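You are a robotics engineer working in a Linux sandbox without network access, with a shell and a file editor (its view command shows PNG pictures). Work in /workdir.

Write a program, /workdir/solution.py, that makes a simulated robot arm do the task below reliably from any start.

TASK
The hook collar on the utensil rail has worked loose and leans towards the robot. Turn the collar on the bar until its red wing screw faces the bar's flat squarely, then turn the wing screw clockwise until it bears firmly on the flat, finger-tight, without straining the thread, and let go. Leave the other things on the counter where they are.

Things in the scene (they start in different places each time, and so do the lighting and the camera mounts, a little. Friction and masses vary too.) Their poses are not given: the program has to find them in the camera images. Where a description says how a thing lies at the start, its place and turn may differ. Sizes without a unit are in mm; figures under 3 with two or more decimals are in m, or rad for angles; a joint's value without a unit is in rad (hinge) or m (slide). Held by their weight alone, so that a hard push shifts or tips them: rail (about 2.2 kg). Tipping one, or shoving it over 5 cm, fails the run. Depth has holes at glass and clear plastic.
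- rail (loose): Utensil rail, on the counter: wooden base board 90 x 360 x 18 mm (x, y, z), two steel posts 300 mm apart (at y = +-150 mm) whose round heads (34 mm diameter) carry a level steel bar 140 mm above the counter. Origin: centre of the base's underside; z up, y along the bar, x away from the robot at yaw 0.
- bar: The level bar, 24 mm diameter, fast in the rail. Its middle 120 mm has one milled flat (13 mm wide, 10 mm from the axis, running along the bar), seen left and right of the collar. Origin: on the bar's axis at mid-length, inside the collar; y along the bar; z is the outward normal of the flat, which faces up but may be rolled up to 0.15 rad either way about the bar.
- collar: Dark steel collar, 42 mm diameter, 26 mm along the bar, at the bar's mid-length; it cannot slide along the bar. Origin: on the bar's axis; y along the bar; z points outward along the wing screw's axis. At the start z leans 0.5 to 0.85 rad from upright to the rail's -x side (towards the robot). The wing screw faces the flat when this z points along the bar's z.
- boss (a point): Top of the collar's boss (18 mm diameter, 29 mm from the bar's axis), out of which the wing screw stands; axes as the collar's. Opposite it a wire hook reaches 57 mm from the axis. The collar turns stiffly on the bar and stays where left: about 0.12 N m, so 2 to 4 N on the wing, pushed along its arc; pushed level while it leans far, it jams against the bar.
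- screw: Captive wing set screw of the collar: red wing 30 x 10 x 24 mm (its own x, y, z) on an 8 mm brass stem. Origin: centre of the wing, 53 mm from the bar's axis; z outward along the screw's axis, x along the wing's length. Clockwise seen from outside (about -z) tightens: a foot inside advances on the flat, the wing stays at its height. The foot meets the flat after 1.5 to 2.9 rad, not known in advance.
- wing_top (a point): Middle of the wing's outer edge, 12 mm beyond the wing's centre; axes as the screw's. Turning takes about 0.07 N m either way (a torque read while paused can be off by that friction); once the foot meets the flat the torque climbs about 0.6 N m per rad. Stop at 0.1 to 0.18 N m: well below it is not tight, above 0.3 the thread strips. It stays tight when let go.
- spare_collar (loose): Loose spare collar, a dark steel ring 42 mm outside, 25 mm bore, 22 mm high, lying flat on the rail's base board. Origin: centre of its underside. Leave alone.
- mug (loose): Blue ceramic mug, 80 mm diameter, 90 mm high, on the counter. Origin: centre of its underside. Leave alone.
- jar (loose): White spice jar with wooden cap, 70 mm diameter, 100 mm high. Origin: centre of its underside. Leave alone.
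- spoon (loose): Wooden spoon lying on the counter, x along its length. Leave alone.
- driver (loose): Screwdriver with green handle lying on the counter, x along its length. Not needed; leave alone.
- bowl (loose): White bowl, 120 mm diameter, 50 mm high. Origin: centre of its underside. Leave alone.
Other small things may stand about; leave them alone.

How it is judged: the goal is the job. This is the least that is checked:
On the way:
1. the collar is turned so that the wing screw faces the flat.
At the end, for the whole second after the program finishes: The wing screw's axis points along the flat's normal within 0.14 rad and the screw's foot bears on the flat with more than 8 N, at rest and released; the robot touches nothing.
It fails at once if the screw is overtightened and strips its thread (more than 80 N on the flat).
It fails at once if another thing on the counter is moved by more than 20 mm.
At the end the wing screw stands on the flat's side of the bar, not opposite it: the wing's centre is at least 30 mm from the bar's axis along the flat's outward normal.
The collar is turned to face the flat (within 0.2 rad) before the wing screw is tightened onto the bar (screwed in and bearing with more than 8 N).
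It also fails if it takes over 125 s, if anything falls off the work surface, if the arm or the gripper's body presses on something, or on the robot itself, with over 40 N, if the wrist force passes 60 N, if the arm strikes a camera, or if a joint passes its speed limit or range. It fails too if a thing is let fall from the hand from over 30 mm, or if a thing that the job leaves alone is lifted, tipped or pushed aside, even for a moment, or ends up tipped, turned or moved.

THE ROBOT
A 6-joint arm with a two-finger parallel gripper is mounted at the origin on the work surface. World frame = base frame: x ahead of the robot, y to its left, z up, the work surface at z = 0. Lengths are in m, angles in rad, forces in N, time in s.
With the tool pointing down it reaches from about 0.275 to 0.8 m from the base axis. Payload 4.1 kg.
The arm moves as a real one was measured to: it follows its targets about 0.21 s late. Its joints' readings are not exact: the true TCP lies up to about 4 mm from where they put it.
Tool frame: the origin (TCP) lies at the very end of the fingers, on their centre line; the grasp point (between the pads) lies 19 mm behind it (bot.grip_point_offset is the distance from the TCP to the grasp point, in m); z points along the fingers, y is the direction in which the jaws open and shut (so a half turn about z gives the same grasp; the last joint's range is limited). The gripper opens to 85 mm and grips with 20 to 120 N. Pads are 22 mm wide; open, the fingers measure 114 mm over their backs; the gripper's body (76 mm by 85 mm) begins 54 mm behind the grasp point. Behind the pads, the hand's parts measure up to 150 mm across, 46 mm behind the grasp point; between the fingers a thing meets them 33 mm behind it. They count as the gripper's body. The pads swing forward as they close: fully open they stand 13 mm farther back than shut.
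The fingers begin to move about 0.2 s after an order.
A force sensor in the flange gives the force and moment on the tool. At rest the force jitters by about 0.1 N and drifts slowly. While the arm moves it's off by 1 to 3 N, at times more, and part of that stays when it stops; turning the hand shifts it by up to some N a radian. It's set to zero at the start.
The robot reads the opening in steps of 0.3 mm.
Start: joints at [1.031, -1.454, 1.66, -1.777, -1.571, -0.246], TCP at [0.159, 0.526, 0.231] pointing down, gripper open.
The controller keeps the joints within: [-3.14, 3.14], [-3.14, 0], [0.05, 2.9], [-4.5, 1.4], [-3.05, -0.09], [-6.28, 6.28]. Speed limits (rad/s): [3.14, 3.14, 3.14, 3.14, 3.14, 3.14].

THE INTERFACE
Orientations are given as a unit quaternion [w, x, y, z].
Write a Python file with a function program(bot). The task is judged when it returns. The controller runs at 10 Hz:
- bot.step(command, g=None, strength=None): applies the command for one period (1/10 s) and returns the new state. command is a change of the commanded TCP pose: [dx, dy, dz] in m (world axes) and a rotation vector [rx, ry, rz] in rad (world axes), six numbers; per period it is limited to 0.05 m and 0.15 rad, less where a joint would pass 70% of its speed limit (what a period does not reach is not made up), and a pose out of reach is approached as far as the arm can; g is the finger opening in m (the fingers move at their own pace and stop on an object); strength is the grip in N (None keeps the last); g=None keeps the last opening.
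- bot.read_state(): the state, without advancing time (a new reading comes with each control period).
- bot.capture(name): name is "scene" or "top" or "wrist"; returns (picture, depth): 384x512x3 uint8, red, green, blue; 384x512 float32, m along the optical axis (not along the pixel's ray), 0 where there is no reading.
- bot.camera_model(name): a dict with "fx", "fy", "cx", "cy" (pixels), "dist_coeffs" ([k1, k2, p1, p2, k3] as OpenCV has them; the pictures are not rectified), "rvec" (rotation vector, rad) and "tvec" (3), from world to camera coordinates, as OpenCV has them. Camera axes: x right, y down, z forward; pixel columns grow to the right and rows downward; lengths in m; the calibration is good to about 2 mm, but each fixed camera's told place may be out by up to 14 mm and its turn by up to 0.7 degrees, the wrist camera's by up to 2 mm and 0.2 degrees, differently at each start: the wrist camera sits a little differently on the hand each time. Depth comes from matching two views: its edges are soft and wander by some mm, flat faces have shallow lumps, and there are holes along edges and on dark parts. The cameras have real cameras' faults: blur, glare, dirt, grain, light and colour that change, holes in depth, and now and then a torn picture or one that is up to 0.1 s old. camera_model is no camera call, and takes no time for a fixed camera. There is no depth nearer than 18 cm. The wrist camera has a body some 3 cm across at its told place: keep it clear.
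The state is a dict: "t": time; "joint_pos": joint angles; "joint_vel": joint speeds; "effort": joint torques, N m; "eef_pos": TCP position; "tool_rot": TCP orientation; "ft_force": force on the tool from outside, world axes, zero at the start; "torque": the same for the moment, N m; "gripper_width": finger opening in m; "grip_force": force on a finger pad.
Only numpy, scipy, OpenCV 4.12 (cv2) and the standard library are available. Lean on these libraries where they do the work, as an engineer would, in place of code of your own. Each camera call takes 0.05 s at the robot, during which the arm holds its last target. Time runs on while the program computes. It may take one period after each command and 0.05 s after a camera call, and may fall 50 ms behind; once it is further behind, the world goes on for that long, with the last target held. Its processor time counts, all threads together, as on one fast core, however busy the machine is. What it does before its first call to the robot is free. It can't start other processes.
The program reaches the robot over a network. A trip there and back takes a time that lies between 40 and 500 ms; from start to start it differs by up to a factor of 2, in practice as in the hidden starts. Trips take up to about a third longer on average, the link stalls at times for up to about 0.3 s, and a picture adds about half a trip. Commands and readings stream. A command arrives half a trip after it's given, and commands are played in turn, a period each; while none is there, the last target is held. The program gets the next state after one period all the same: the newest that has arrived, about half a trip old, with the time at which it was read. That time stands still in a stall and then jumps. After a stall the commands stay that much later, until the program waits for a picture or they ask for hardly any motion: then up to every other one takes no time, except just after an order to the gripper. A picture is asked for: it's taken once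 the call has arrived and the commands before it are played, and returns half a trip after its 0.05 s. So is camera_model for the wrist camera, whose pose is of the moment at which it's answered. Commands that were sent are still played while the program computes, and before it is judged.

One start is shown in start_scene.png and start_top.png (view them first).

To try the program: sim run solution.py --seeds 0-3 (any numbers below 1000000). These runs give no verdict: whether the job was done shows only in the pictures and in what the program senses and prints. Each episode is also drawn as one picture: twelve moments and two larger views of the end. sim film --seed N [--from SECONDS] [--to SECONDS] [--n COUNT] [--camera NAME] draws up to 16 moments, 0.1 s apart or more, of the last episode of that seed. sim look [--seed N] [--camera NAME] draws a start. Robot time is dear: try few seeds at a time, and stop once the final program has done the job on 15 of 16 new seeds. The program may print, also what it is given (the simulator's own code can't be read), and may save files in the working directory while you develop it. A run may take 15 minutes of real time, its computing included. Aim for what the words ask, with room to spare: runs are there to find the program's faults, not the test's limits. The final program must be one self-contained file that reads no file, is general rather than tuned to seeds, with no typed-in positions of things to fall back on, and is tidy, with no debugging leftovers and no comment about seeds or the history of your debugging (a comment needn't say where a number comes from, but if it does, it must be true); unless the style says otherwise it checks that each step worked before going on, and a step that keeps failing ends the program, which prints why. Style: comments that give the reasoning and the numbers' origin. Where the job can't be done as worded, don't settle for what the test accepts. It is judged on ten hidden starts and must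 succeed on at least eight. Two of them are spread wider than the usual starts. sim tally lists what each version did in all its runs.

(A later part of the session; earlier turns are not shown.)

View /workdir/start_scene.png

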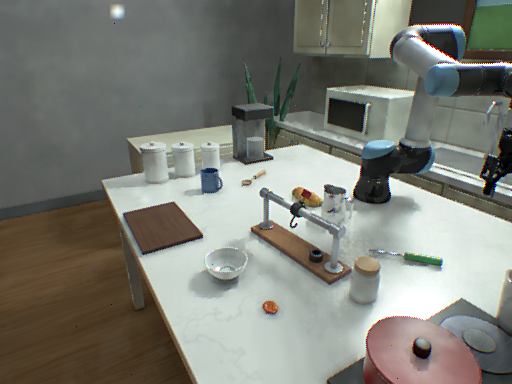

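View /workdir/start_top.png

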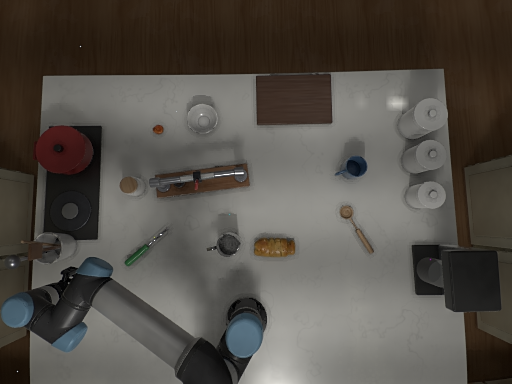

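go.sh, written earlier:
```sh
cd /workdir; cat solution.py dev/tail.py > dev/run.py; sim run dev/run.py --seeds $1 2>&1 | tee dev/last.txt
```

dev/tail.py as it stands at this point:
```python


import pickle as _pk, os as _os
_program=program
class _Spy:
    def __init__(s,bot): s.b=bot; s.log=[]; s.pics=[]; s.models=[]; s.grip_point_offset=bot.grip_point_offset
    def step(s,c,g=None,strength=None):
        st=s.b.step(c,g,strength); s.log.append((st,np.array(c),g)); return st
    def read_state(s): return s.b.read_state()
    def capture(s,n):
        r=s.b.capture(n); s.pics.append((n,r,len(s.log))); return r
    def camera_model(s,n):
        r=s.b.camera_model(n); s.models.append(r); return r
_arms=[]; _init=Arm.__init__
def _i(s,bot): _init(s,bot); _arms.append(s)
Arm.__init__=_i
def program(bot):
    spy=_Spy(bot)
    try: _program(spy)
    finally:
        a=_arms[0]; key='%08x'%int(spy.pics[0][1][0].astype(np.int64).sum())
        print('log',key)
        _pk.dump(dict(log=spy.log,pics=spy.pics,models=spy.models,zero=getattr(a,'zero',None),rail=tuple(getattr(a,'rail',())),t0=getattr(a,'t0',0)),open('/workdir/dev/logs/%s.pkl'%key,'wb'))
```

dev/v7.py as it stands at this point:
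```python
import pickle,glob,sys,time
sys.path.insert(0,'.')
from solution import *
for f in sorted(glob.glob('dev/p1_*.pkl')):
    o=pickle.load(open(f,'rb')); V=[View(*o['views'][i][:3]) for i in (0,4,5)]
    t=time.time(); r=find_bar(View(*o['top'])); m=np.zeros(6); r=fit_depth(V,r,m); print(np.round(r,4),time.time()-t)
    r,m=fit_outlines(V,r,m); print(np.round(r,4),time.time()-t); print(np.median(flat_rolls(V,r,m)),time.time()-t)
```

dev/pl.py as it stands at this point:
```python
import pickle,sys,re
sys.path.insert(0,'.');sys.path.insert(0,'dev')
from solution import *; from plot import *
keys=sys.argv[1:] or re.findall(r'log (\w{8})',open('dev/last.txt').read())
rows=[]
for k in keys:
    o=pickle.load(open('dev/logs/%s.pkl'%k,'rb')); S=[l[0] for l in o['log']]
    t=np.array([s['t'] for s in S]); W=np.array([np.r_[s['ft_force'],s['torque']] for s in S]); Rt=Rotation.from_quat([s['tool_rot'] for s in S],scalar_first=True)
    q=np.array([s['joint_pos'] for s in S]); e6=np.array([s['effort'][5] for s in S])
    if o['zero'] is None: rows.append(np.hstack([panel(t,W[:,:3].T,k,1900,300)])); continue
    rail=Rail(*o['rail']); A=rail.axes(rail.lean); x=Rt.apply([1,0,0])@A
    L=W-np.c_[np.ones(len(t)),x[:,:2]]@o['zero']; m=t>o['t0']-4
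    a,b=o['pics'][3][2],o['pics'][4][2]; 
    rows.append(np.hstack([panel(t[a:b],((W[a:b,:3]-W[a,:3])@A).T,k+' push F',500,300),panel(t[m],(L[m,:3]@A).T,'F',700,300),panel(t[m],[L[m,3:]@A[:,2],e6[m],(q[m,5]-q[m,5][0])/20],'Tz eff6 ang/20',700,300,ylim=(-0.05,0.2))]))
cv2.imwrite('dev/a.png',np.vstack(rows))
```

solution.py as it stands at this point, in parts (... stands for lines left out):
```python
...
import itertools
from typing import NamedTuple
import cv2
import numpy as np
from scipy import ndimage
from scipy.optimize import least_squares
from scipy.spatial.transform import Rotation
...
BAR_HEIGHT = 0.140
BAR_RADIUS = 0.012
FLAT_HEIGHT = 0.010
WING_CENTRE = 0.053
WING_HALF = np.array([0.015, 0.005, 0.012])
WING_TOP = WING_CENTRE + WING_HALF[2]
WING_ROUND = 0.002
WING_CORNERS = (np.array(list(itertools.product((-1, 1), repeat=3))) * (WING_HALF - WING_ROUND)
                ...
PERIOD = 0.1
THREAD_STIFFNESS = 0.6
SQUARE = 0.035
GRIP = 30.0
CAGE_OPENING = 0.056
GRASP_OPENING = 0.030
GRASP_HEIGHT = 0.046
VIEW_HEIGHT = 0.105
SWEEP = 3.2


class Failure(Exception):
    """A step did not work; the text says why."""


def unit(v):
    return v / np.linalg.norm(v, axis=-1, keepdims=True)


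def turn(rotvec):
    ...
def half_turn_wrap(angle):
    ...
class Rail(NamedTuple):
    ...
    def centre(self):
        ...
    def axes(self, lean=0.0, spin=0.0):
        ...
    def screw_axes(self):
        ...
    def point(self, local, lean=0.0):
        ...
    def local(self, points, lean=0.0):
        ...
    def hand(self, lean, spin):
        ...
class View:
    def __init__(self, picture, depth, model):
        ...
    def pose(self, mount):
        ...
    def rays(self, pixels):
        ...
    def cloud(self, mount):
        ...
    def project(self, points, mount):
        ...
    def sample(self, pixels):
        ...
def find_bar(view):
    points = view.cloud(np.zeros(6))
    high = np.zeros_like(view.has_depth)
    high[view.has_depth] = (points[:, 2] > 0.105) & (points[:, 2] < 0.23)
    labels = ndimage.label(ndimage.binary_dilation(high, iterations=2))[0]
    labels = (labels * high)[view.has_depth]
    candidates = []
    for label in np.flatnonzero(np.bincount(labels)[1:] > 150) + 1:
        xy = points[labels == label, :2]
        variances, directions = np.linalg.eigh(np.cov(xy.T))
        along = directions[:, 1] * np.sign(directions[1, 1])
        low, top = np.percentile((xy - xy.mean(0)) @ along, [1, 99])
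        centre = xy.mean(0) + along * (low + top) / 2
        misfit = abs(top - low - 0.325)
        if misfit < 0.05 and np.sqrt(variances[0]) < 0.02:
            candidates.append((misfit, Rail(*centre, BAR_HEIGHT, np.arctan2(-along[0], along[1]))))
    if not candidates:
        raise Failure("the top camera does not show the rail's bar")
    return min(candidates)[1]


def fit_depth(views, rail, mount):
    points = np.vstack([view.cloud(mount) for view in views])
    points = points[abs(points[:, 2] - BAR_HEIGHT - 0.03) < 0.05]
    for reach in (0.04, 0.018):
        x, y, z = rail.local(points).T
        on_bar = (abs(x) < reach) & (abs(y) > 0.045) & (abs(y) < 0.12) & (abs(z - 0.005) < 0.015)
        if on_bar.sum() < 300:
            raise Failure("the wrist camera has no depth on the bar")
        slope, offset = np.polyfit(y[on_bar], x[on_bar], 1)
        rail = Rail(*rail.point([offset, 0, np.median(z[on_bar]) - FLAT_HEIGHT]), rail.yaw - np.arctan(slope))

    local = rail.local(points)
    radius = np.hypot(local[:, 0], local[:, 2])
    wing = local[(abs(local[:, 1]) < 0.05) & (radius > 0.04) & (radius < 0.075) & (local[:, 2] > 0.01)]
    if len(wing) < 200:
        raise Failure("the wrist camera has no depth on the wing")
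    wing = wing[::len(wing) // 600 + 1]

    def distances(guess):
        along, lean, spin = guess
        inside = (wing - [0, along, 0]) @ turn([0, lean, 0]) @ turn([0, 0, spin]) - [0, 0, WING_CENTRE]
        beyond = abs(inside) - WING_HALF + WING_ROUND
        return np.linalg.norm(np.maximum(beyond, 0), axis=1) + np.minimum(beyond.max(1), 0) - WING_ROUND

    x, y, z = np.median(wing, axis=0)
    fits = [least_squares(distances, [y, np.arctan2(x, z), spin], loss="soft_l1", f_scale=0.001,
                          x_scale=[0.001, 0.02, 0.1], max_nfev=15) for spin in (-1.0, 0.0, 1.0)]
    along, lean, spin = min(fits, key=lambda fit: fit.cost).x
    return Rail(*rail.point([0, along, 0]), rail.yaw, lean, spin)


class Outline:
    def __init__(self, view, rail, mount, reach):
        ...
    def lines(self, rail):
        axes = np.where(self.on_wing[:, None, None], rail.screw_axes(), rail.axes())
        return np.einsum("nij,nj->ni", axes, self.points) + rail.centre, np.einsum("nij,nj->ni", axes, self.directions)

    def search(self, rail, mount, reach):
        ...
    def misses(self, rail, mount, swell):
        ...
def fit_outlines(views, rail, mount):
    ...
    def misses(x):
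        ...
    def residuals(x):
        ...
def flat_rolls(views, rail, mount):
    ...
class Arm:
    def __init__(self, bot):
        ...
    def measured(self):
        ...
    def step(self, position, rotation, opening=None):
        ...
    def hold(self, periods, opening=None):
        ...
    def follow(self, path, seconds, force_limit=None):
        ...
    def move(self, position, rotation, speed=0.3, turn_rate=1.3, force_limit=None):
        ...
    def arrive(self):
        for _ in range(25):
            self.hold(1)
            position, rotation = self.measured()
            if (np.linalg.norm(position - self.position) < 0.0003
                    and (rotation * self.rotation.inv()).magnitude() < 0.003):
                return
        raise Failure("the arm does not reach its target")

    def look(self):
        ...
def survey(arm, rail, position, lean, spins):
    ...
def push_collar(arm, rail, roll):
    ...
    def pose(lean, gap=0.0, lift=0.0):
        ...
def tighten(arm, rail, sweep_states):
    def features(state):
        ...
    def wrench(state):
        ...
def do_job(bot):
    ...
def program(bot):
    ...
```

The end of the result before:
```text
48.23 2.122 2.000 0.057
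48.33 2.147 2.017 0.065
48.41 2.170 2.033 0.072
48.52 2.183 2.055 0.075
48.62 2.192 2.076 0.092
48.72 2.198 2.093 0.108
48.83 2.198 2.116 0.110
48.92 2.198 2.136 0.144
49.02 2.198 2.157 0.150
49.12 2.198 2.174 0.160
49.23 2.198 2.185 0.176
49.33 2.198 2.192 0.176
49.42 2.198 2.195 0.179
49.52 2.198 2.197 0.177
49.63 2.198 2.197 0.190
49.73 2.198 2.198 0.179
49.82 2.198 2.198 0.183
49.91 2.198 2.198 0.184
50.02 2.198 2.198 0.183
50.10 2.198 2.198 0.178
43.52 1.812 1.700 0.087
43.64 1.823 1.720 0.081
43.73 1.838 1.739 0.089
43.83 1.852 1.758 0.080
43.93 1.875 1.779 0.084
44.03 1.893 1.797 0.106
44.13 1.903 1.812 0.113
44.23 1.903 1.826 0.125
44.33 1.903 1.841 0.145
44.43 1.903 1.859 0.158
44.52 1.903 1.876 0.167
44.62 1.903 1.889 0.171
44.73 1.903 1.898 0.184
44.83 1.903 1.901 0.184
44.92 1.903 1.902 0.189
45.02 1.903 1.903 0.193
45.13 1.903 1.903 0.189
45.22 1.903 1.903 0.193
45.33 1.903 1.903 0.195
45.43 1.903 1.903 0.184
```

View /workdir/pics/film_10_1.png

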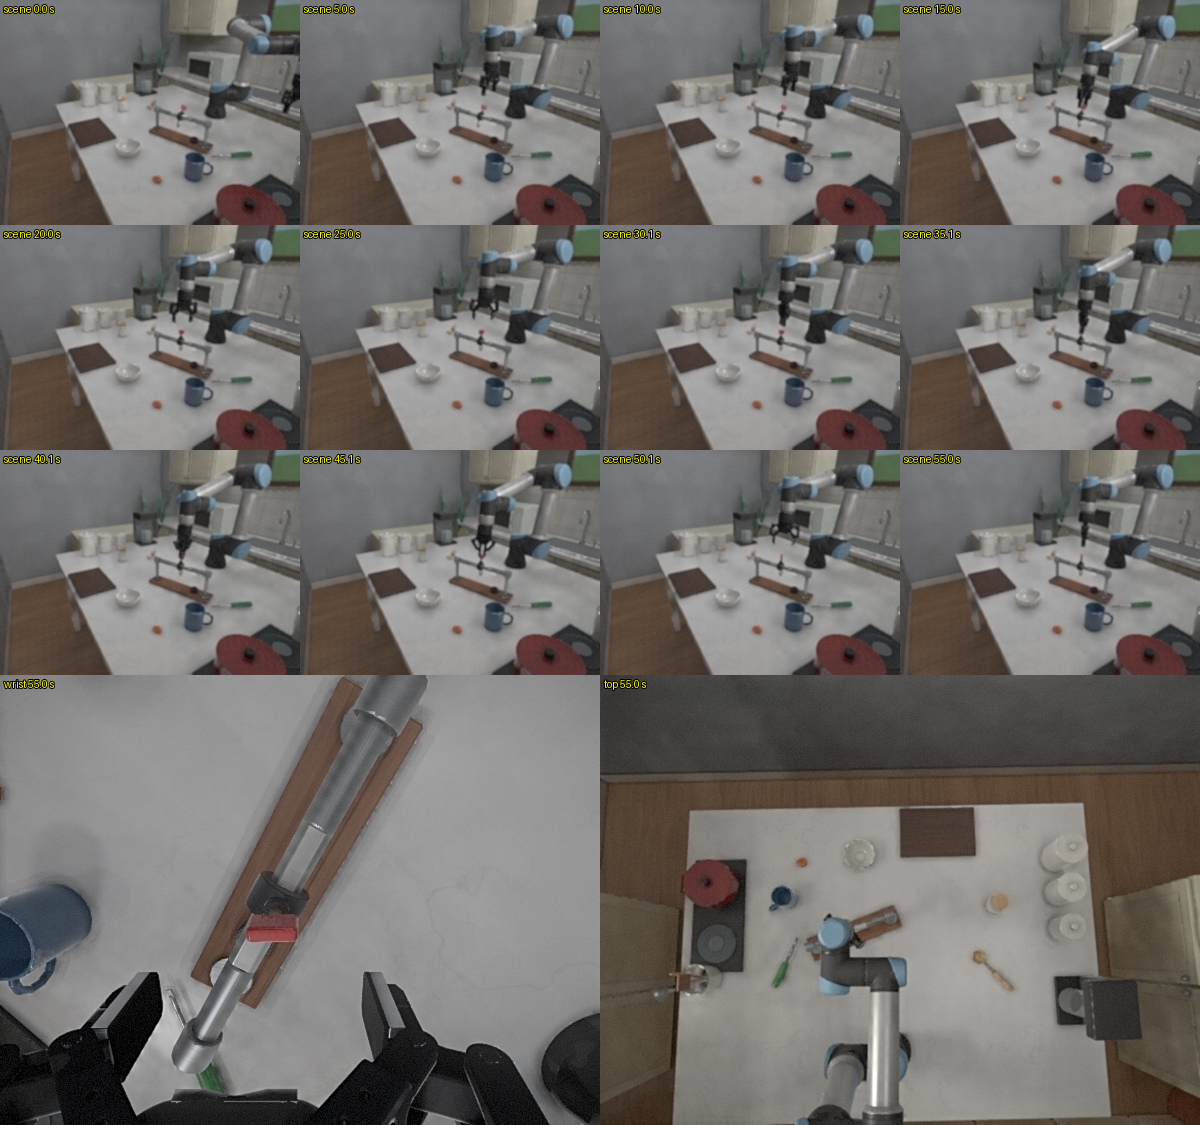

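```bash
cd /workdir; cat > solution.py <<'E'
"""Square the hook collar on the bar's flat, then tighten its wing screw finger-tight.

1. The top camera finds the bar, good to a centimetre or two.
2. Three wrist pictures, between which only the hand turns, give the bar, the wing and the
   flat's roll. They also reveal how the camera really sits on the hand.
3. One pad pushes the wing along its arc. The rail tips at about 5 N on the wing (22 N of
   weight, 45 mm of half base, 0.2 m of height), and unlike a grip a push cannot bind.
4. Three more pictures check the collar. The hand's swing between them is the tightening turn
   made in the air, which gives the force sensor's zero for every angle of that turn.
5. The hand grips the wing on the screw's axis, turns it up to torque, lets go and looks again.

Lengths are in m, angles in rad, forces in N and torques in N m.
"""
import itertools
from typing import NamedTuple

import cv2
import numpy as np
from scipy import ndimage
from scipy.optimize import least_squares
from scipy.spatial.transform import Rotation

# Sizes from the task's description.
BAR_HEIGHT = 0.140
BAR_RADIUS = 0.012
FLAT_HEIGHT = 0.010
WING_CENTRE = 0.053
WING_HALF = np.array([0.015, 0.005, 0.012])
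WING_TOP = WING_CENTRE + WING_HALF[2]
PERIOD = 0.1
FULLY_OPEN = 0.085

# In the pictures the wing's edges are rounded; it is modelled as a core box with a 2 mm skin.
WING_SKIN = 0.002
WING_CORE = WING_HALF - WING_SKIN
CORE_CORNERS = np.array(list(itertools.product((-1, 1), repeat=3))) * WING_CORE + [0, 0, WING_CENTRE]

# Heights of the fingertips over the bar's axis.
VIEW_HEIGHT = 0.105   # 40 mm clear of the wing, whose top then lies beyond the 18 cm depth limit
GRASP_HEIGHT = 0.046  # the pads cover 19 of the wing's 24 mm and stay 17 mm above the boss

CAGE_OPENING = 0.056   # the wing, seen askew, is up to 38 mm wide: 8 mm to spare on either side
GRASP_OPENING = 0.030  # 10 mm to spare on either side of the wing's faces
GRIP = 30.0            # on 22 mm pads this carries about 0.6 N m, four times the need

SQUARE = 0.035   # a collar this close to the flat's normal is left; a quarter of the 0.14 allowed
SWING = 3.2      # the foot meets the flat within 2.9 rad, and tightening takes about 0.15 more
ATTEMPTS = 3


class Failure(Exception):
    """A step did not work; the text says why."""


def unit(vectors):
    return vectors / np.linalg.norm(vectors, axis=-1, keepdims=True)


def turn(rotvec):
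    return cv2.Rodrigues(np.asarray(rotvec, float))[0]


def nearest_twin(spin, wanted):
    """The wing looks the same after half a turn: of its equal spins, the one nearest `wanted`."""
    return spin + np.pi * np.round((wanted - spin) / np.pi)


class Frame(NamedTuple):
    """A place with three successive turns: the rail's yaw, a lean about the bar, a spin about z.

    It serves for the screw (placed on the bar's axis) and for the hand (placed at the TCP, the
    fingers along -z, the jaws along y). A negative lean is towards the robot. Spins do not wrap,
    so moving between two frames never winds the last joint the wrong way round.
    """
    x: float
    y: float
    z: float
    yaw: float
    lean: float = 0.0
    spin: float = 0.0

    @property
    def origin(self):
        return np.array(self[:3])

    @property
    def axes(self):
        return turn([0, 0, self.yaw]) @ turn([0, self.lean, 0]) @ turn([0, 0, self.spin])

    def turned(self, lean=0.0, spin=0.0):
        """The same place and yaw with this lean and spin; by default the rail's own axes."""
        return self._replace(lean=lean, spin=spin)

    def shifted(self, offset):
        return Frame(*self.to_world(offset), *self[3:])

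    def to_world(self, points):
        return self.origin + np.asarray(points) @ self.axes.T

    def to_local(self, points):
        return (points - self.origin) @ self.axes


# ---------------------------------------------------------------------------------- seeing

class View:
    """One picture with its depth. A `mount` corrects the told pose: a shift and a rotation
    vector, both in the camera's axes."""

    def __init__(self, picture, depth, model):
        # The exposure differs severalfold between starts, so brightness is relative to the median.
        self.picture = picture.astype(np.float32) / max(np.median(picture), 1.0)
        self.matrix = np.array([[model["fx"], 0, model["cx"]], [0, model["fy"], model["cy"]], [0, 0, 1.0]])
        self.distortion = np.asarray(model["dist_coeffs"], float)
        self.told_axes = turn(model["rvec"]).T
        self.told_eye = -self.told_axes @ np.asarray(model["tvec"])
        rows, columns = np.indices(depth.shape).reshape(2, -1)
        self.points = (self.rays(np.c_[columns, rows]) * depth.reshape(-1, 1))[depth.ravel() > 0]

    def pose(self, mount):
        return self.told_axes @ turn(mount[3:]), self.told_eye + self.told_axes @ mount[:3]

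    def rays(self, pixels):
        xy = cv2.undistortPoints(pixels.astype(float)[:, None], self.matrix, self.distortion)[:, 0]
        return np.c_[xy, np.ones(len(xy))]

    def cloud(self, mount):
        axes, eye = self.pose(mount)
        return self.points @ axes.T + eye

    def project(self, points, mount):
        axes, eye = self.pose(mount)
        return cv2.projectPoints((points - eye) @ axes, np.zeros(3), np.zeros(3),
                                 self.matrix, self.distortion)[0][:, 0]

    def sample(self, pixels):
        pixels = pixels.astype(np.float32)
        return cv2.remap(self.picture, pixels[..., 0], pixels[..., 1], cv2.INTER_CUBIC,
                         borderMode=cv2.BORDER_REPLICATE)


def find_bar(view):
    """The rail from above: the only thin strip, a third of a metre long, at the bar's height."""
    cell = 0.005
    edges = np.arange(0.1, 1.0, cell), np.arange(-0.7, 0.7, cell)  # all that the arm can reach
    points = view.cloud(np.zeros(6))
    # 30 mm under the bar's axis leaves room for the camera's told place being 14 mm out.
    high = points[points[:, 2] > BAR_HEIGHT - 0.03]
    at_bar_height = np.histogram2d(*high[high[:, 2] < BAR_HEIGHT + 0.08, :2].T, edges)[0] > 0
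    at_any_height = np.histogram2d(*high[:, :2].T, edges)[0] > 0

    grid = np.mgrid[-40:41, -40:41] * cell
    best_score, best = 0.0, None
    for yaw in np.arange(-1.2, 1.2, 0.04):
        across, along = abs(np.tensordot(turn([0, 0, -yaw])[:2, :2], grid, 1))
        strip = (across < BAR_RADIUS) & (along < 0.167)  # posts at 150 mm, plus their heads
        flanks = (across > 0.025) & (across < 0.05) & (along < 0.167)
        score = (cv2.filter2D(at_bar_height.astype(np.float32), -1, strip / strip.sum())
                 - 2 * cv2.filter2D(at_any_height.astype(np.float32), -1, flanks / flanks.sum()))
        i, j = np.unravel_index(score.argmax(), score.shape)
        if score[i, j] > best_score:
            best_score, best = score[i, j], Frame(edges[0][i] + cell / 2, edges[1][j] + cell / 2, BAR_HEIGHT, yaw)
    # A whole bar scores nearly 1; a jar or mug fills under a third of the strip.
    if best_score < 0.35:
        raise Failure("the top camera does not show the rail's bar")
    return best


def fit_depth(views, rail, mount):
    """The screw's frame from depth alone: good to a few mm, as a start for the outline fit."""
    points = np.vstack([view.cloud(mount) for view in views])
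    points = points[abs(points[:, 2] - BAR_HEIGHT - 0.03) < 0.05]
    for reach in (0.04, 0.018):  # first the top camera's error, then little more than the bar
        x, y, z = rail.to_local(points).T
        on_bar = (abs(x) < reach) & (abs(y) > 0.045) & (abs(y) < 0.12) & (abs(z - 0.005) < 0.015)
        if on_bar.sum() < 300:
            raise Failure("the wrist camera has no depth on the bar")
        slope, offset = np.polyfit(y[on_bar], x[on_bar], 1)
        # The visible half of a 12 mm round has a median height of 12 cos 30 = 10.4 mm.
        rise = np.median(z[on_bar]) - BAR_RADIUS * np.cos(np.pi / 6)
        rail = Frame(*rail.to_world([offset, 0, rise]), rail.yaw - np.arctan(slope))

    # Above the bar, only the wing lies 40 to 75 mm from the axis.
    x, y, z = rail.to_local(points).T
    wing = points[(abs(y) < 0.05) & (np.hypot(x, z) > 0.04) & (np.hypot(x, z) < 0.075) & (z > 0.01)]
    if len(wing) < 200:
        raise Failure("the wrist camera has no depth on the wing")
    wing = wing[::len(wing) // 600 + 1]

    def screw_at(along, lean, spin):
        return rail.shifted([0, along, 0]).turned(lean, spin)

    def distances(guess):
        beyond = abs(screw_at(*guess).to_local(wing) - [0, 0, WING_CENTRE]) - WING_CORE
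        return np.linalg.norm(np.maximum(beyond, 0), axis=1) + np.minimum(beyond.max(1), 0) - WING_SKIN

    x, y, z = np.median(rail.to_local(wing), axis=0)
    fits = [least_squares(distances, [y, np.arctan2(x, z), spin], loss="soft_l1", f_scale=0.001,
                          x_scale=[0.001, 0.02, 0.1], max_nfev=15) for spin in (-1.0, 0.0, 1.0)]
    return screw_at(*min(fits, key=lambda fit: fit.cost).x)


class Outline:
    """Spots on the outlines of bar and wing, each matched to an edge in one picture.

    Both outlines are made of cylinders (the bar; the skin round an edge of the wing's core), so
    the ray through an outline pixel must pass a known line at a known radius. The radius's sign
    tells on which side.
    """

    def __init__(self, view, screw, mount, reach):
        self.view = view
        # The bar between the collar and the posts' heads.
        spots = [(False, [0, y, 0], [0, 1, 0], side * BAR_RADIUS)
                 for y in np.linspace(-0.12, 0.12, 37) if abs(y) > 0.022 for side in (-1, 1)]
        # The wing's edges that form its outline from here, a spot every 3 pixels.
        corners = view.project(screw.to_world(CORE_CORNERS), mount)
        hull = cv2.convexHull(corners.astype(np.float32), returnPoints=False)[:, 0]
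        eye = screw.to_local(view.pose(mount)[1])
        for i, j in zip(hull, np.roll(hull, -1)):
            start, edge = CORE_CORNERS[i], CORE_CORNERS[j] - CORE_CORNERS[i]
            side = np.sign(np.cross(start - eye, edge) @ (start - [0, 0, WING_CENTRE]))
            count = int(np.linalg.norm(corners[i] - corners[j]) / 3)
            spots += [(True, start + edge * (k + 0.5) / count, unit(edge), side * WING_SKIN) for k in range(count)]
        self.on_wing, self.points, self.directions, self.radii = map(np.array, zip(*spots))
        self.found, self.rays = self.search(screw, mount, reach)

    def lines(self, screw):
        axes = np.where(self.on_wing[:, None, None], screw.axes, screw.turned().axes)
        return (np.einsum("nij,nj->ni", axes, self.points) + screw.origin,
                np.einsum("nij,nj->ni", axes, self.directions))

    def search(self, screw, mount, reach):
        """Look up to `reach` pixels across the expected outline for the best edge."""
        view = self.view
        points, directions = self.lines(screw)
        rim = points + unit(np.cross(points - view.pose(mount)[1], directions)) * self.radii[:, None]
        pixels = view.project(rim, mount)
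        tangent = unit(view.project(rim + 0.001 * directions, mount) - pixels)
        outward = tangent[:, ::-1] * [1, -1]
        outward *= np.sign(np.sum(outward * (pixels - view.project(points, mount)), axis=1))[:, None]

        # Five profiles side by side average the grain out, each spot using its own stretch of edge.
        step = 0.25
        offsets = np.arange(-reach - 2, reach + 2 + step, step)
        across = pixels[:, None] + offsets[:, None] * outward[:, None]
        along = (np.where(self.on_wing, 0.6, 2.0)[:, None] * tangent)[:, None]
        profile = np.mean([view.sample(across + k * along) for k in range(-2, 3)], axis=0)
        slope = ndimage.gaussian_filter1d(profile, 0.6 / step, axis=1, order=1) / step

        # Leaving the wing, redness (red less green) always falls; steel may be lighter or darker
        # than what lies behind it.
        strength = np.where(self.on_wing[:, None], slope[..., 1] - slope[..., 0], np.sqrt(np.mean(slope ** 2, axis=2)))
        is_peak = (strength == ndimage.maximum_filter1d(strength, 5, axis=1)) & (abs(offsets) <= reach)
        score = strength * is_peak * np.exp(-0.5 * (offsets / reach) ** 2)
        in_picture = ((pixels > 8) & (pixels < np.array(view.picture.shape[1::-1]) - 8)).all(1)
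        found = (score.max(1) > 0.015) & in_picture  # at least 1.5% of the median brightness a pixel
        return found, view.rays(pixels + offsets[score.argmax(1), None] * outward)

    def misses(self, screw, mount, swell):
        """How far each edge lies outside the model. Blur makes things look a little thicker or
        thinner all round: that is `swell`, for the bar and for the wing."""
        axes, eye = self.view.pose(mount)
        points, directions = self.lines(screw)
        gap = np.sum((eye - points) * unit(np.cross(self.rays @ axes.T, directions)), axis=1)
        return (gap - self.radii) * np.sign(self.radii) - swell[self.on_wing.astype(int)]


def fit_outlines(views, screw, mount):
    """Fit the screw's frame and the camera's mount to the outlines in all views together.

    As only the hand turned between the views, an error of the mount moves with the hand and the
    screw does not, which tells them apart. The arm's own error is common to camera and fingers.
    """
    def misses(guess):
        return [outline.misses(Frame(*guess[:6]), guess[6:12], guess[12:]) for outline in outlines]

    def residuals(guess):
        # Edges scatter by about 0.3 mm; arcsinh keeps wrong ones from pulling. Neighbouring spots
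        # err alike, so ten of them count as one (0.3 squared).
        edges = [0.3 * np.arcsinh(miss[outline.found] / 0.0003) for miss, outline in zip(misses(guess), outlines)]
        # The mount is within 2 mm and 0.2 degrees; the height is known from depth to about 1 mm.
        return np.concatenate(edges + [guess[6:9] / 0.0012, guess[9:12] / 0.002, [(guess[2] - screw.z) / 0.001]])

    guess = np.r_[screw, mount, 0.0, 0.0]
    for reach in (7, 4, 2):  # 7 pixels are about 5 mm, more than the depth fit's error
        outlines = [Outline(view, Frame(*guess[:6]), guess[6:12], reach) for view in views]
        guess = least_squares(residuals, guess, x_scale="jac", max_nfev=8).x

    # A right fit has some 90% of the spots within 0.6 mm (a pixel) of an edge.
    agrees = np.concatenate([outline.found & (abs(miss) < 0.0006) for miss, outline in zip(misses(guess), outlines)])
    on_wing = np.concatenate([outline.on_wing for outline in outlines])
    if min(agrees[on_wing].mean(), agrees[~on_wing].mean()) < 0.55:
        raise Failure("the outlines of bar and wing do not match the pictures")
    return Frame(*guess[:6]), guess[6:12]


def measure_flat(views, rail, mount):
    """The flat's roll from the slope of its depth: one reading per view and side of the collar.

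    The depth's lumps make a reading scatter by about 0.03 rad, so several are needed.
    """
    rolls = []
    for view, side in itertools.product(views, (-1, 1)):
        points = rail.to_local(view.cloud(mount))
        # The flat lies bare from 13 to 60 mm along the bar; keep off the soft edges at both ends.
        points = points[(abs(side * points[:, 1] - 0.038) < 0.017) & (np.hypot(points[:, 0], points[:, 2]) < 0.016)]
        roll = 0.0
        for _ in range(3):
            # The middle 8 of its 13 mm, recentred so that the round shoulders weigh equally.
            x, _, z = (points @ turn([0, roll, 0])).T
            on_flat = (abs(x) < 0.004) & (z > FLAT_HEIGHT / 2)
            if on_flat.sum() < 100:
                break
            roll -= np.arctan(np.polyfit(x[on_flat], z[on_flat], 1)[0])
        else:
            rolls.append(roll)
    if len(rolls) < 3 or abs(np.median(rolls)) > 0.3:  # twice what the flat may be rolled
        raise Failure("the depth does not show the bar's flat")
    return rolls


# ---------------------------------------------------------------------------------- moving

def hand_rotation(hand):
    return Rotation.from_matrix(hand.axes * [1, -1, -1])


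def tool_rotation(state):
    return Rotation.from_quat(state["tool_rot"], scalar_first=True)


class Arm:
    """Moves the hand between Frames and keeps every state that it was told."""

    def __init__(self, bot):
        self.bot = bot
        self.states = [bot.read_state()]
        x_axis = tool_rotation(self.state).apply([1, 0, 0])
        self.hand = Frame(*self.state["eef_pos"], 0.0, 0.0, np.arctan2(x_axis[1], x_axis[0]))  # it starts upright

    @property
    def state(self):
        return self.states[-1]

    def step(self, hand, opening=None):
        change = np.r_[hand.origin - self.hand.origin,
                       (hand_rotation(hand) * hand_rotation(self.hand).inv()).as_rotvec()]
        self.states.append(self.bot.step(change, opening, GRIP))
        self.hand = hand

    def hold(self, periods, opening=None):
        for _ in range(periods):
            self.step(self.hand, opening)

    def lag(self):
        """The shift and the rotation vector from the hand as last read to the hand as ordered."""
        return (self.hand.origin - self.state["eef_pos"],
                (hand_rotation(self.hand) * tool_rotation(self.state).inv()).as_rotvec())

    def arrive(self):
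        """Wait until the readings, which trail the orders by up to a second, are at the target."""
        for _ in range(30):
            self.hold(1)
            shift, rotvec = self.lag()
            if np.linalg.norm(shift) < 0.0005 and np.linalg.norm(rotvec) < 0.004:
                return
        raise Failure("the arm does not reach its target")

    def follow(self, path, seconds, force_limit=np.inf):
        """Run through path(0) .. path(1), starting and ending gently. The force is counted from
        its reading at the start, as a median of three because it spikes while the arm moves."""
        def force():
            return np.median([state["ft_force"] for state in self.states[-3:]], axis=0)

        count = max(3, int(np.ceil(seconds / PERIOD)))
        at_start = force()
        for share in np.arange(1, count + 1) / count:
            self.step(path(share * share * (3 - 2 * share)))
            if np.linalg.norm(force() - at_start) > force_limit:
                raise Failure("the fingers met an unexpected resistance")

    def move(self, hand, speed=0.3, force_limit=np.inf):
        """A straight move. At 0.3 m/s and 1.2 rad/s the joints stay under the 70% of their speed
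        limit beyond which the controller would cut a step short."""
        start, change = np.array(self.hand), np.subtract(hand, self.hand)
        angle = np.hypot(abs(change[3] + change[5]), change[4])
        seconds = 1.5 * max(np.linalg.norm(change[:3]) / speed, angle / 1.2)  # peak speed is 1.5 x mean
        self.follow(lambda share: Frame(*(start + share * change)), seconds, force_limit)

    def look(self):
        self.hold(7)  # the arm trails by 0.21 s, then settles, and a picture may be 0.1 s old
        view = View(*self.bot.capture("wrist"), self.bot.camera_model("wrist"))
        self.arrive()
        return view

    def withdraw(self):
        """Let go of the wing, if it is held, and back off along the fingers to viewing height."""
        self.hold(10, max(GRASP_OPENING, self.state["gripper_width"]))
        rise = BAR_HEIGHT + VIEW_HEIGHT - self.hand.z
        if rise > 0:
            self.move(self.hand.shifted([0, 0, rise]), speed=0.08)
        self.hold(1, FULLY_OPEN)


class SensorZero:
    """The force sensor's zero shifts as the hand spins, by up to 0.1 N m a radian, as much as the
    whole tightening torque. The shift is a sinusoid of the spin, fitted to a swing in the air."""

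    def __init__(self, states):
        self.terms = np.linalg.lstsq([self.basis(state) for state in states],
                                     [self.reading(state) for state in states], rcond=None)[0]

    @staticmethod
    def basis(state):
        return np.r_[1.0, tool_rotation(state).apply([1, 0, 0])[:2]]

    @staticmethod
    def reading(state):
        return np.r_[state["ft_force"], state["torque"]]

    def load(self, state):
        """Force and moment on the tool, in world axes, without the zero."""
        return self.reading(state) - self.basis(state) @ self.terms

    def remove_drift(self, free_states):
        self.terms[0] += np.mean([self.load(state) for state in free_states], axis=0)


# ---------------------------------------------------------------------------------- the job

def retried(action):
    """Call action(attempt) until it works; the last attempt's Failure is passed on."""
    for attempt in range(ATTEMPTS - 1):
        try:
            return action(attempt)
        except Failure as failure:
            print("Trying again:", failure)
    return action(ATTEMPTS - 1)


class Job:
    def __init__(self, bot):
        self.bot = bot
        self.arm = Arm(bot)
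        self.mount = np.zeros(6)
        self.rolls = []
        self.screw = None
        self.zero = None

    @property
    def roll(self):
        return float(np.median(self.rolls))

    def survey(self, station, spins):
        """Look from one station with the hand at each of `spins`; update all that is known."""
        def attempt(number):
            # A repeat is made from 12 mm higher, for other glare and holes, and starts at the
            # spin where the hand is.
            raised, views = station.shifted([0, 0, 0.012 * number]), []
            for spin in spins[::(-1) ** number]:
                self.arm.move(raised._replace(spin=spin))
                views.append(self.arm.look())
                if len(views) == 1:
                    swing_start = len(self.arm.states) - 1
            screw, mount = fit_outlines(views, fit_depth(views, self.screw.turned(), self.mount), self.mount)
            self.rolls += measure_flat(views, screw.turned(), mount)
            self.screw = screw._replace(spin=nearest_twin(screw.spin, self.screw.spin))
            self.mount, self.zero = mount, SensorZero(self.arm.states[swing_start:])

        retried(attempt)

    def locate(self):
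        self.screw = retried(lambda _: find_bar(View(*self.bot.capture("top"), self.bot.camera_model("top"))))
        # Cross the counter well above the wing, which stands up to 0.21 m high.
        self.arm.move(self.arm.hand.shifted([0, 0, 0.05]))
        # Between the bar and the wing, which leans 25 to 40 mm towards the robot.
        self.survey(self.screw.shifted([-0.025, 0, VIEW_HEIGHT + 0.005]), [np.pi / 2, 0.0, -np.pi / 2])
        # A start between 0 and pi keeps the whole turn well inside the last joint's range.
        self.screw = self.screw._replace(spin=self.screw.spin % np.pi)

    def push_collar(self):
        """Straddle the wing with the jaws across the bar and push it to the flat with one pad."""
        arm, screw, roll = self.arm, self.screw, self.roll
        sense = np.sign(roll - screw.lean)
        half_width = WING_CORE[:2] @ np.abs([np.cos(screw.spin), np.sin(screw.spin)]) + WING_SKIN
        hand_spin = nearest_twin(np.pi / 2, arm.hand.spin)

        def hand_at(lean, gap=0.0, lift=0.0):
            # The pad meets the wing's top corner, where the lever is longest. The hand leans half
            # as far as the wing: the push stays within 0.5 rad of the arc, and the wrist stays
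            # clear of the arm when the rail stands near the base. The TCP goes 19 mm past the
            # corner, of which the pads, standing back at this opening, lose about 5.
            corner = screw.turned(lean).shifted([-sense * half_width, 0, WING_TOP]).turned((lean + roll) / 2)
            return corner.shifted([sense * (CAGE_OPENING / 2 - gap), 0, lift - 0.019])._replace(spin=hand_spin)

        arm.hold(1, CAGE_OPENING)
        arm.move(hand_at(screw.lean, gap=0.008, lift=0.04))
        arm.arrive()
        arm.move(hand_at(screw.lean, gap=0.008), speed=0.05, force_limit=8)
        arm.move(hand_at(screw.lean), speed=0.015, force_limit=8)
        # The collar takes up to 4 N, and tilting the hand shifts the sensor's zero by some more.
        arm.follow(lambda share: hand_at(screw.lean + share * (roll - screw.lean)),
                   1.0 + abs(roll - screw.lean) / 0.2, force_limit=14)
        arm.arrive()
        arm.move(hand_at(roll, gap=0.008), speed=0.03)
        arm.withdraw()

    def square_collar(self):
        for _ in range(ATTEMPTS):
            self.push_collar()
            self.survey(self.screw.turned(self.roll).shifted([0, 0, VIEW_HEIGHT]),
                        self.screw.spin - SWING * np.array([1.0, 0.5, 0.0]))
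            error = abs(self.screw.lean - self.roll)
            # Another round takes up to 25 s, and tightening up to 50 of the 125 s.
            if error < SQUARE or self.arm.state["t"] > 50:
                break
        if error > 2 * SQUARE:
            raise Failure(f"the collar stays {error:.2f} rad off the flat")

    def grip_wing(self, _attempt):
        arm = self.arm
        arm.hold(1, GRASP_OPENING)
        arm.move(self.screw.shifted([0, 0, WING_TOP + 0.015]), speed=0.08)
        arm.arrive()
        arm.move(self.screw.shifted([0, 0, GRASP_HEIGHT]), speed=0.04, force_limit=8)
        arm.arrive()
        arm.hold(6, 0.016)
        self.zero.remove_drift(arm.states[-6:])
        # A millimetre a period, so that the first pad to arrive does not knock the wing.
        for opening in np.linspace(0.015, 0.007, 9):
            arm.hold(1, opening)
        arm.hold(14, 0.0)
        width = arm.state["gripper_width"]
        if abs(width - 2 * WING_HALF[1]) > 0.003 or arm.state["grip_force"] < GRIP / 2:
            arm.withdraw()
            raise Failure(f"the fingers closed to {1000 * width:.1f} mm, not on the 10 mm wing")

    def tighten(self):
        """Turn clockwise up to torque; returns the angle turned and the final torque.

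        Readings trail the orders by up to a second, too long for stopping at a threshold. So the
        order never leads the angle last read by more than would raise the torque last read to the
        aim, were the foot to touch right there. That holds for any delay, stalls included.
        """
        arm, start = self.arm, self.arm.hand
        axis = start.axes[:, 2]
        stiffness = 0.9  # N m/rad; the description says about 0.6, the sensor shows up to 0.85
        free_turn = 1.1  # well short of the 1.5 rad before which the foot cannot touch
        ordered, angles, torques = 0.0, [], []
        while True:
            load = self.zero.load(arm.state)
            angles.append(ordered + arm.lag()[1] @ axis)
            torques.append(load[3:] @ axis)
            angle, torque = np.mean(angles[-3:]), np.mean(torques[-3:])
            if angle < free_turn:
                # A higher aim gives more speed here and is still short of the 0.3 that strips.
                friction, aim = np.median(torques[len(torques) // 2:]), 0.24
                if torque > 0.18:
                    raise Failure(f"the screw binds after only {angle:.2f} rad")
            else:
                # About 0.085 over the running friction, yet inside the asked 0.1 to 0.18. Stopping
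                # just under the aim means that the torque is read while the screw still turns.
                aim = np.clip(friction + 0.085, 0.14, 0.17)
                if torque > aim - 0.015:
                    break
            if np.linalg.norm(load[:3]) > 15:
                raise Failure("the hand drags the rail while turning the screw")
            if angle > SWING + 0.6 or arm.state["t"] > 112:  # leaves time to let go and look
                raise Failure(f"the screw is not tight after {angle:.2f} rad")
            ordered = np.clip(angle + (aim - torque) / stiffness, ordered, ordered + 0.03)
            arm.step(start._replace(spin=start.spin - ordered))

        arm.arrive()
        arm.hold(2)
        torque = np.mean([self.zero.load(state)[3:] @ axis for state in arm.states[-3:]])
        return ordered, torque

    def check_result(self, angle):
        """See that the wing went round with the hand and that the collar stayed square."""
        expected = self.screw.spin - angle
        self.screw = self.screw._replace(spin=expected)
        self.survey(self.arm.hand, [expected, expected + np.pi / 2])
        if abs(self.screw.spin - expected) > 0.15:
            raise Failure("the wing did not turn with the hand")
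        if abs(self.screw.lean - self.roll) > 3 * SQUARE:
            raise Failure("the collar left the flat while the screw was tightened")

    def run(self):
        self.locate()
        self.square_collar()
        retried(self.grip_wing)
        angle, torque = self.tighten()
        self.arm.withdraw()
        self.check_result(angle)
        print(f"Done: collar {self.screw.lean - self.roll:+.3f} rad from the flat's normal, "
              f"screw turned {angle:.2f} rad to {torque:.3f} N m.")


def program(bot):
    job = Job(bot)
    try:
        job.run()
    except Failure as failure:
        print("Stopped:", failure)
        job.arm.withdraw()
E
cat > dev/tail.py <<'E'


import pickle as _pk
_program=program
class _Spy:
    def __init__(s,bot): s.b=bot; s.log=[]; s.pics=[]; s.models=[]; s.grip_point_offset=bot.grip_point_offset
    def step(s,c,g=None,strength=None):
        st=s.b.step(c,g,strength); s.log.append((st,np.array(c),g)); return st
    def read_state(s): return s.b.read_state()
    def capture(s,n):
        r=s.b.capture(n); s.pics.append((n,r,len(s.log))); return r
    def camera_model(s,n):
        r=s.b.camera_model(n); s.models.append(r); return r
_D=dict(zero=None,fits=[]); _sv=Job.survey; _ti=Job.tighten
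def _survey(s,*a):
    n=len(s.rolls); _sv(s,*a); _D['fits'].append((tuple(s.screw),s.mount,len(s.bot.pics),s.rolls[n:]))
    print('t %.0f'%s.arm.state['t'],np.round(s.screw,4).tolist(),'mount',np.round(s.mount[:3]*1e3,1),'roll %.3f'%s.roll,np.round(s.rolls[n:],2))
def _tighten(s):
    _D.update(zero=s.zero.terms.copy(),screw=tuple(s.screw),t0=s.arm.state['t']); return _ti(s)
Job.survey=_survey; Job.tighten=_tighten
def program(bot):
    spy=_Spy(bot)
    try: _program(spy)
    finally:
        key='%08x'%int(spy.pics[0][1][0].astype(np.int64).sum()); print('log',key)
        _pk.dump(dict(log=spy.log,pics=spy.pics,models=spy.models,**_D),open('/workdir/dev/logs/%s.pkl'%key,'wb'))
E
cat > dev/v7.py <<'E'
import pickle,glob,sys,time
sys.path.insert(0,'.')
from solution import *
for f in sorted(glob.glob('dev/p1_*.pkl')):
    o=pickle.load(open(f,'rb')); V=[View(*o['views'][i][:3]) for i in (0,4,5)]
    t=time.time(); r=find_bar(View(*o['top'])); print(np.round(r,4),time.time()-t); m=np.zeros(6); r=fit_depth(V,r,m); print(np.round(r,4),time.time()-t)
    r,m=fit_outlines(V,r,m); print(np.round(r,4),(m*1e3).round(2),time.time()-t); print(np.median(measure_flat(V,r.turned(),m)),time.time()-t)
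E
OMP_NUM_THREADS=1 python3 dev/v7.py; mkdir -p dev/old; mv dev/logs/* dev/old/
```

```text
[0.4325 0.1575 0.14   0.36   0.     0.    ] 0.5333206653594971
[ 0.4414  0.1358  0.1394  0.3478 -0.6425  2.3969] 0.6065292358398438
[ 0.4403  0.1354  0.1397  0.3474 -0.6453  2.3969] [ 1.88 -0.71  0.16  0.4   1.14 -0.05] 0.9903481006622314
-0.02456498383170784 1.0458364486694336
[ 0.5675 -0.0125  0.14    0.08    0.      0.    ] 0.5178437232971191
[ 0.5666 -0.0016  0.1395  0.0514 -0.6514 -0.341 ] 0.6038594245910645
[ 0.5662 -0.0018  0.1396  0.053  -0.6536 -0.2969] [ 0.69 -0.04  0.14  0.    0.86  0.1 ] 0.9301900863647461
-0.14251597660378598 1.0013878345489502
[ 0.5725 -0.0975  0.14   -0.4     0.      0.    ] 0.5504801273345947
[ 0.5648 -0.0935  0.1386 -0.3995 -0.8249 -0.4492] 0.629586935043335
[ 0.5643 -0.0931  0.1391 -0.3985 -0.8351 -0.4641] [ 0.19 -1.08  0.26  0.86  0.67  0.21] 0.9735383987426758
0.08036191964033902 1.04486083984375
[ 0.6225 -0.0075  0.14   -0.32    0.      0.    ] 0.5640866756439209
[ 0.6086 -0.0051  0.1378 -0.3396 -0.7539  0.0728] 0.6733100414276123
[ 0.6076 -0.0065  0.1384 -0.3413 -0.7519  0.0782] [ 0.36 -1.41  0.4   0.64 -0.02 -0.18] 1.0973587036132812
0.025733671711572974 1.186837911605835
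```

```bash
cd /workdir; python3 - <<'E'
s=open('solution.py').read()
s=s.replace('''    def square_collar(self):
        for _ in range(ATTEMPTS):
            self.push_collar()
            self.survey(self.screw.turned(self.roll).shifted([0, 0, VIEW_HEIGHT]),
                        self.screw.spin - SWING * np.array([1.0, 0.5, 0.0]))
''','''    def rehearse(self):
        """Survey from over the flat, swinging backwards through the whole tightening turn."""
        self.survey(self.screw.turned(self.roll).shifted([0, 0, VIEW_HEIGHT]),
                    self.screw.spin - SWING * np.array([1.0, 0.5, 0.0]))

    def square_collar(self):
        for _ in range(ATTEMPTS):
            self.push_collar()
            self.rehearse()
''')
s=s.replace('''    def grip_wing(self, _attempt):
        arm = self.arm
''','''    def grip_wing(self, attempt):
        arm = self.arm
        if attempt > 0:
            arm.withdraw()
            self.rehearse()
''')
s=s.replace('''            arm.withdraw()
            raise Failure(f"the fingers closed''','''            raise Failure(f"the fingers closed''')
open('solution.py','w').write(s)
s=open('dev/pl.py').read()
s=s.replace("rail=Rail(*o['rail']); A=rail.axes(rail.lean); x=Rt.apply([1,0,0])@A","A=Frame(*o['screw'])._replace(spin=0).axes; x=Rt.apply([1,0,0])").replace(",e6[m],",",np.convolve(e6,np.ones(9)/9,'same')[m],")
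open('dev/pl.py','w').write(s)
E
bash dev/go.sh 2-5; python3 dev/pl.py
```

View /workdir/dev/a.png

```text
seed 2: ran (68.65 s, 0.57 s of it while the program computed)
  peaks (forces smoothed over 0.04 s; joint_speed as a share of its limit): {'wrist_N': 4.43, 'joint_speed': 0.49}
  printed:
    t 13 [0.6074, -0.007, 0.1383, -0.3411, -0.7544, 0.0681] mount [ 0.4 -1.2  0.3] roll 0.050 [ 0.06  0.04  0.03 -0.01  0.06  0.06]
    t 35 [0.6076, -0.0066, 0.1375, -0.3408, 0.0385, 0.0715] mount [ 0.5 -1.4  0. ] roll 0.040 [0.03 0.05 0.03 0.04 0.01 0.06]
    t 67 [0.6073, -0.0068, 0.1378, -0.3405, 0.035, -2.6102] mount [ 0.6 -1.5  0.2] roll 0.039 [0.04 0.03 0.01 0.06]
    Done: collar -0.004 rad from the flat's normal, screw turned 2.68 rad to 0.156 N m.
    log 02d7c9de
seed 3: ran (59.81 s, 0.36 s of it while the program computed)
  peaks (forces smoothed over 0.04 s; joint_speed as a share of its limit): {'wrist_N': 3.3, 'joint_speed': 0.47}
  printed:
    t 12 [0.5662, -0.0023, 0.1398, 0.0519, -0.6486, -0.2934] mount [0.8 0.1 0.3] roll -0.128 [-0.16 -0.13 -0.08 -0.13 -0.1  -0.13]
    t 32 [0.5659, -0.002, 0.1392, 0.0534, -0.1214, 2.8545] mount [ 0.8  0.1 -0.1] roll -0.127 [-0.07 -0.06 -0.08 -0.15 -0.13 -0.14]
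    t 58 [0.5659, -0.0017, 0.1399, 0.0535, -0.1172, 0.516] mount [0.8 0.1 0.3] roll -0.116 [-0.11 -0.1  -0.2  -0.09]
    Done: collar -0.002 rad from the flat's normal, screw turned 2.33 rad to 0.160 N m.
    log 045e5224
seed 4: ran (58.48 s, 0.69 s of it while the program computed)
  peaks (forces smoothed over 0.04 s; joint_speed as a share of its limit): {'wrist_N': 3.3, 'joint_speed': 0.47}
  printed:
    t 13 [0.5793, -0.0633, 0.1372, -0.3459, -0.6319, -0.7034] mount [0.8 0.1 0.4] roll 0.025 [0.04 0.01 0.01 0.02 0.03 0.04]
    t 33 [0.5797, -0.0627, 0.1366, -0.3447, 0.0267, 2.4319] mount [ 0.8  0.1 -0. ] roll 0.030 [0.06 0.03 0.02 0.05 0.02 0.05]
    t 57 [0.5795, -0.0623, 0.1372, -0.346, 0.0312, 0.5236] mount [0.7 0.2 0.2] roll 0.030 [ 0.04 -0.    0.02  0.08]
    Done: collar +0.001 rad from the flat's normal, screw turned 1.91 rad to 0.151 N m.
    log 04443a65
seed 5: ran (33.64 s, 0.29 s of it while the program computed)
  peaks (forces smoothed over 0.04 s; joint_speed as a share of its limit): {'wrist_N': 1.11, 'joint_speed': 0.37}
  printed:
    Trying again: the outlines of bar and wing do not match the pictures
    Trying again: the outlines of bar and wing do not match the pictures
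    Stopped: the outlines of bar and wing do not match the pictures
    log 056c4eb9
seed 2 drawn, picture: /workdir/pics/film_14_2.png
seed 3 drawn, picture: /workdir/pics/film_14_3.png
seed 4 drawn, picture: /workdir/pics/film_14_4.png
seed 5 drawn, picture: /workdir/pics/film_14_5.png
4 run
```

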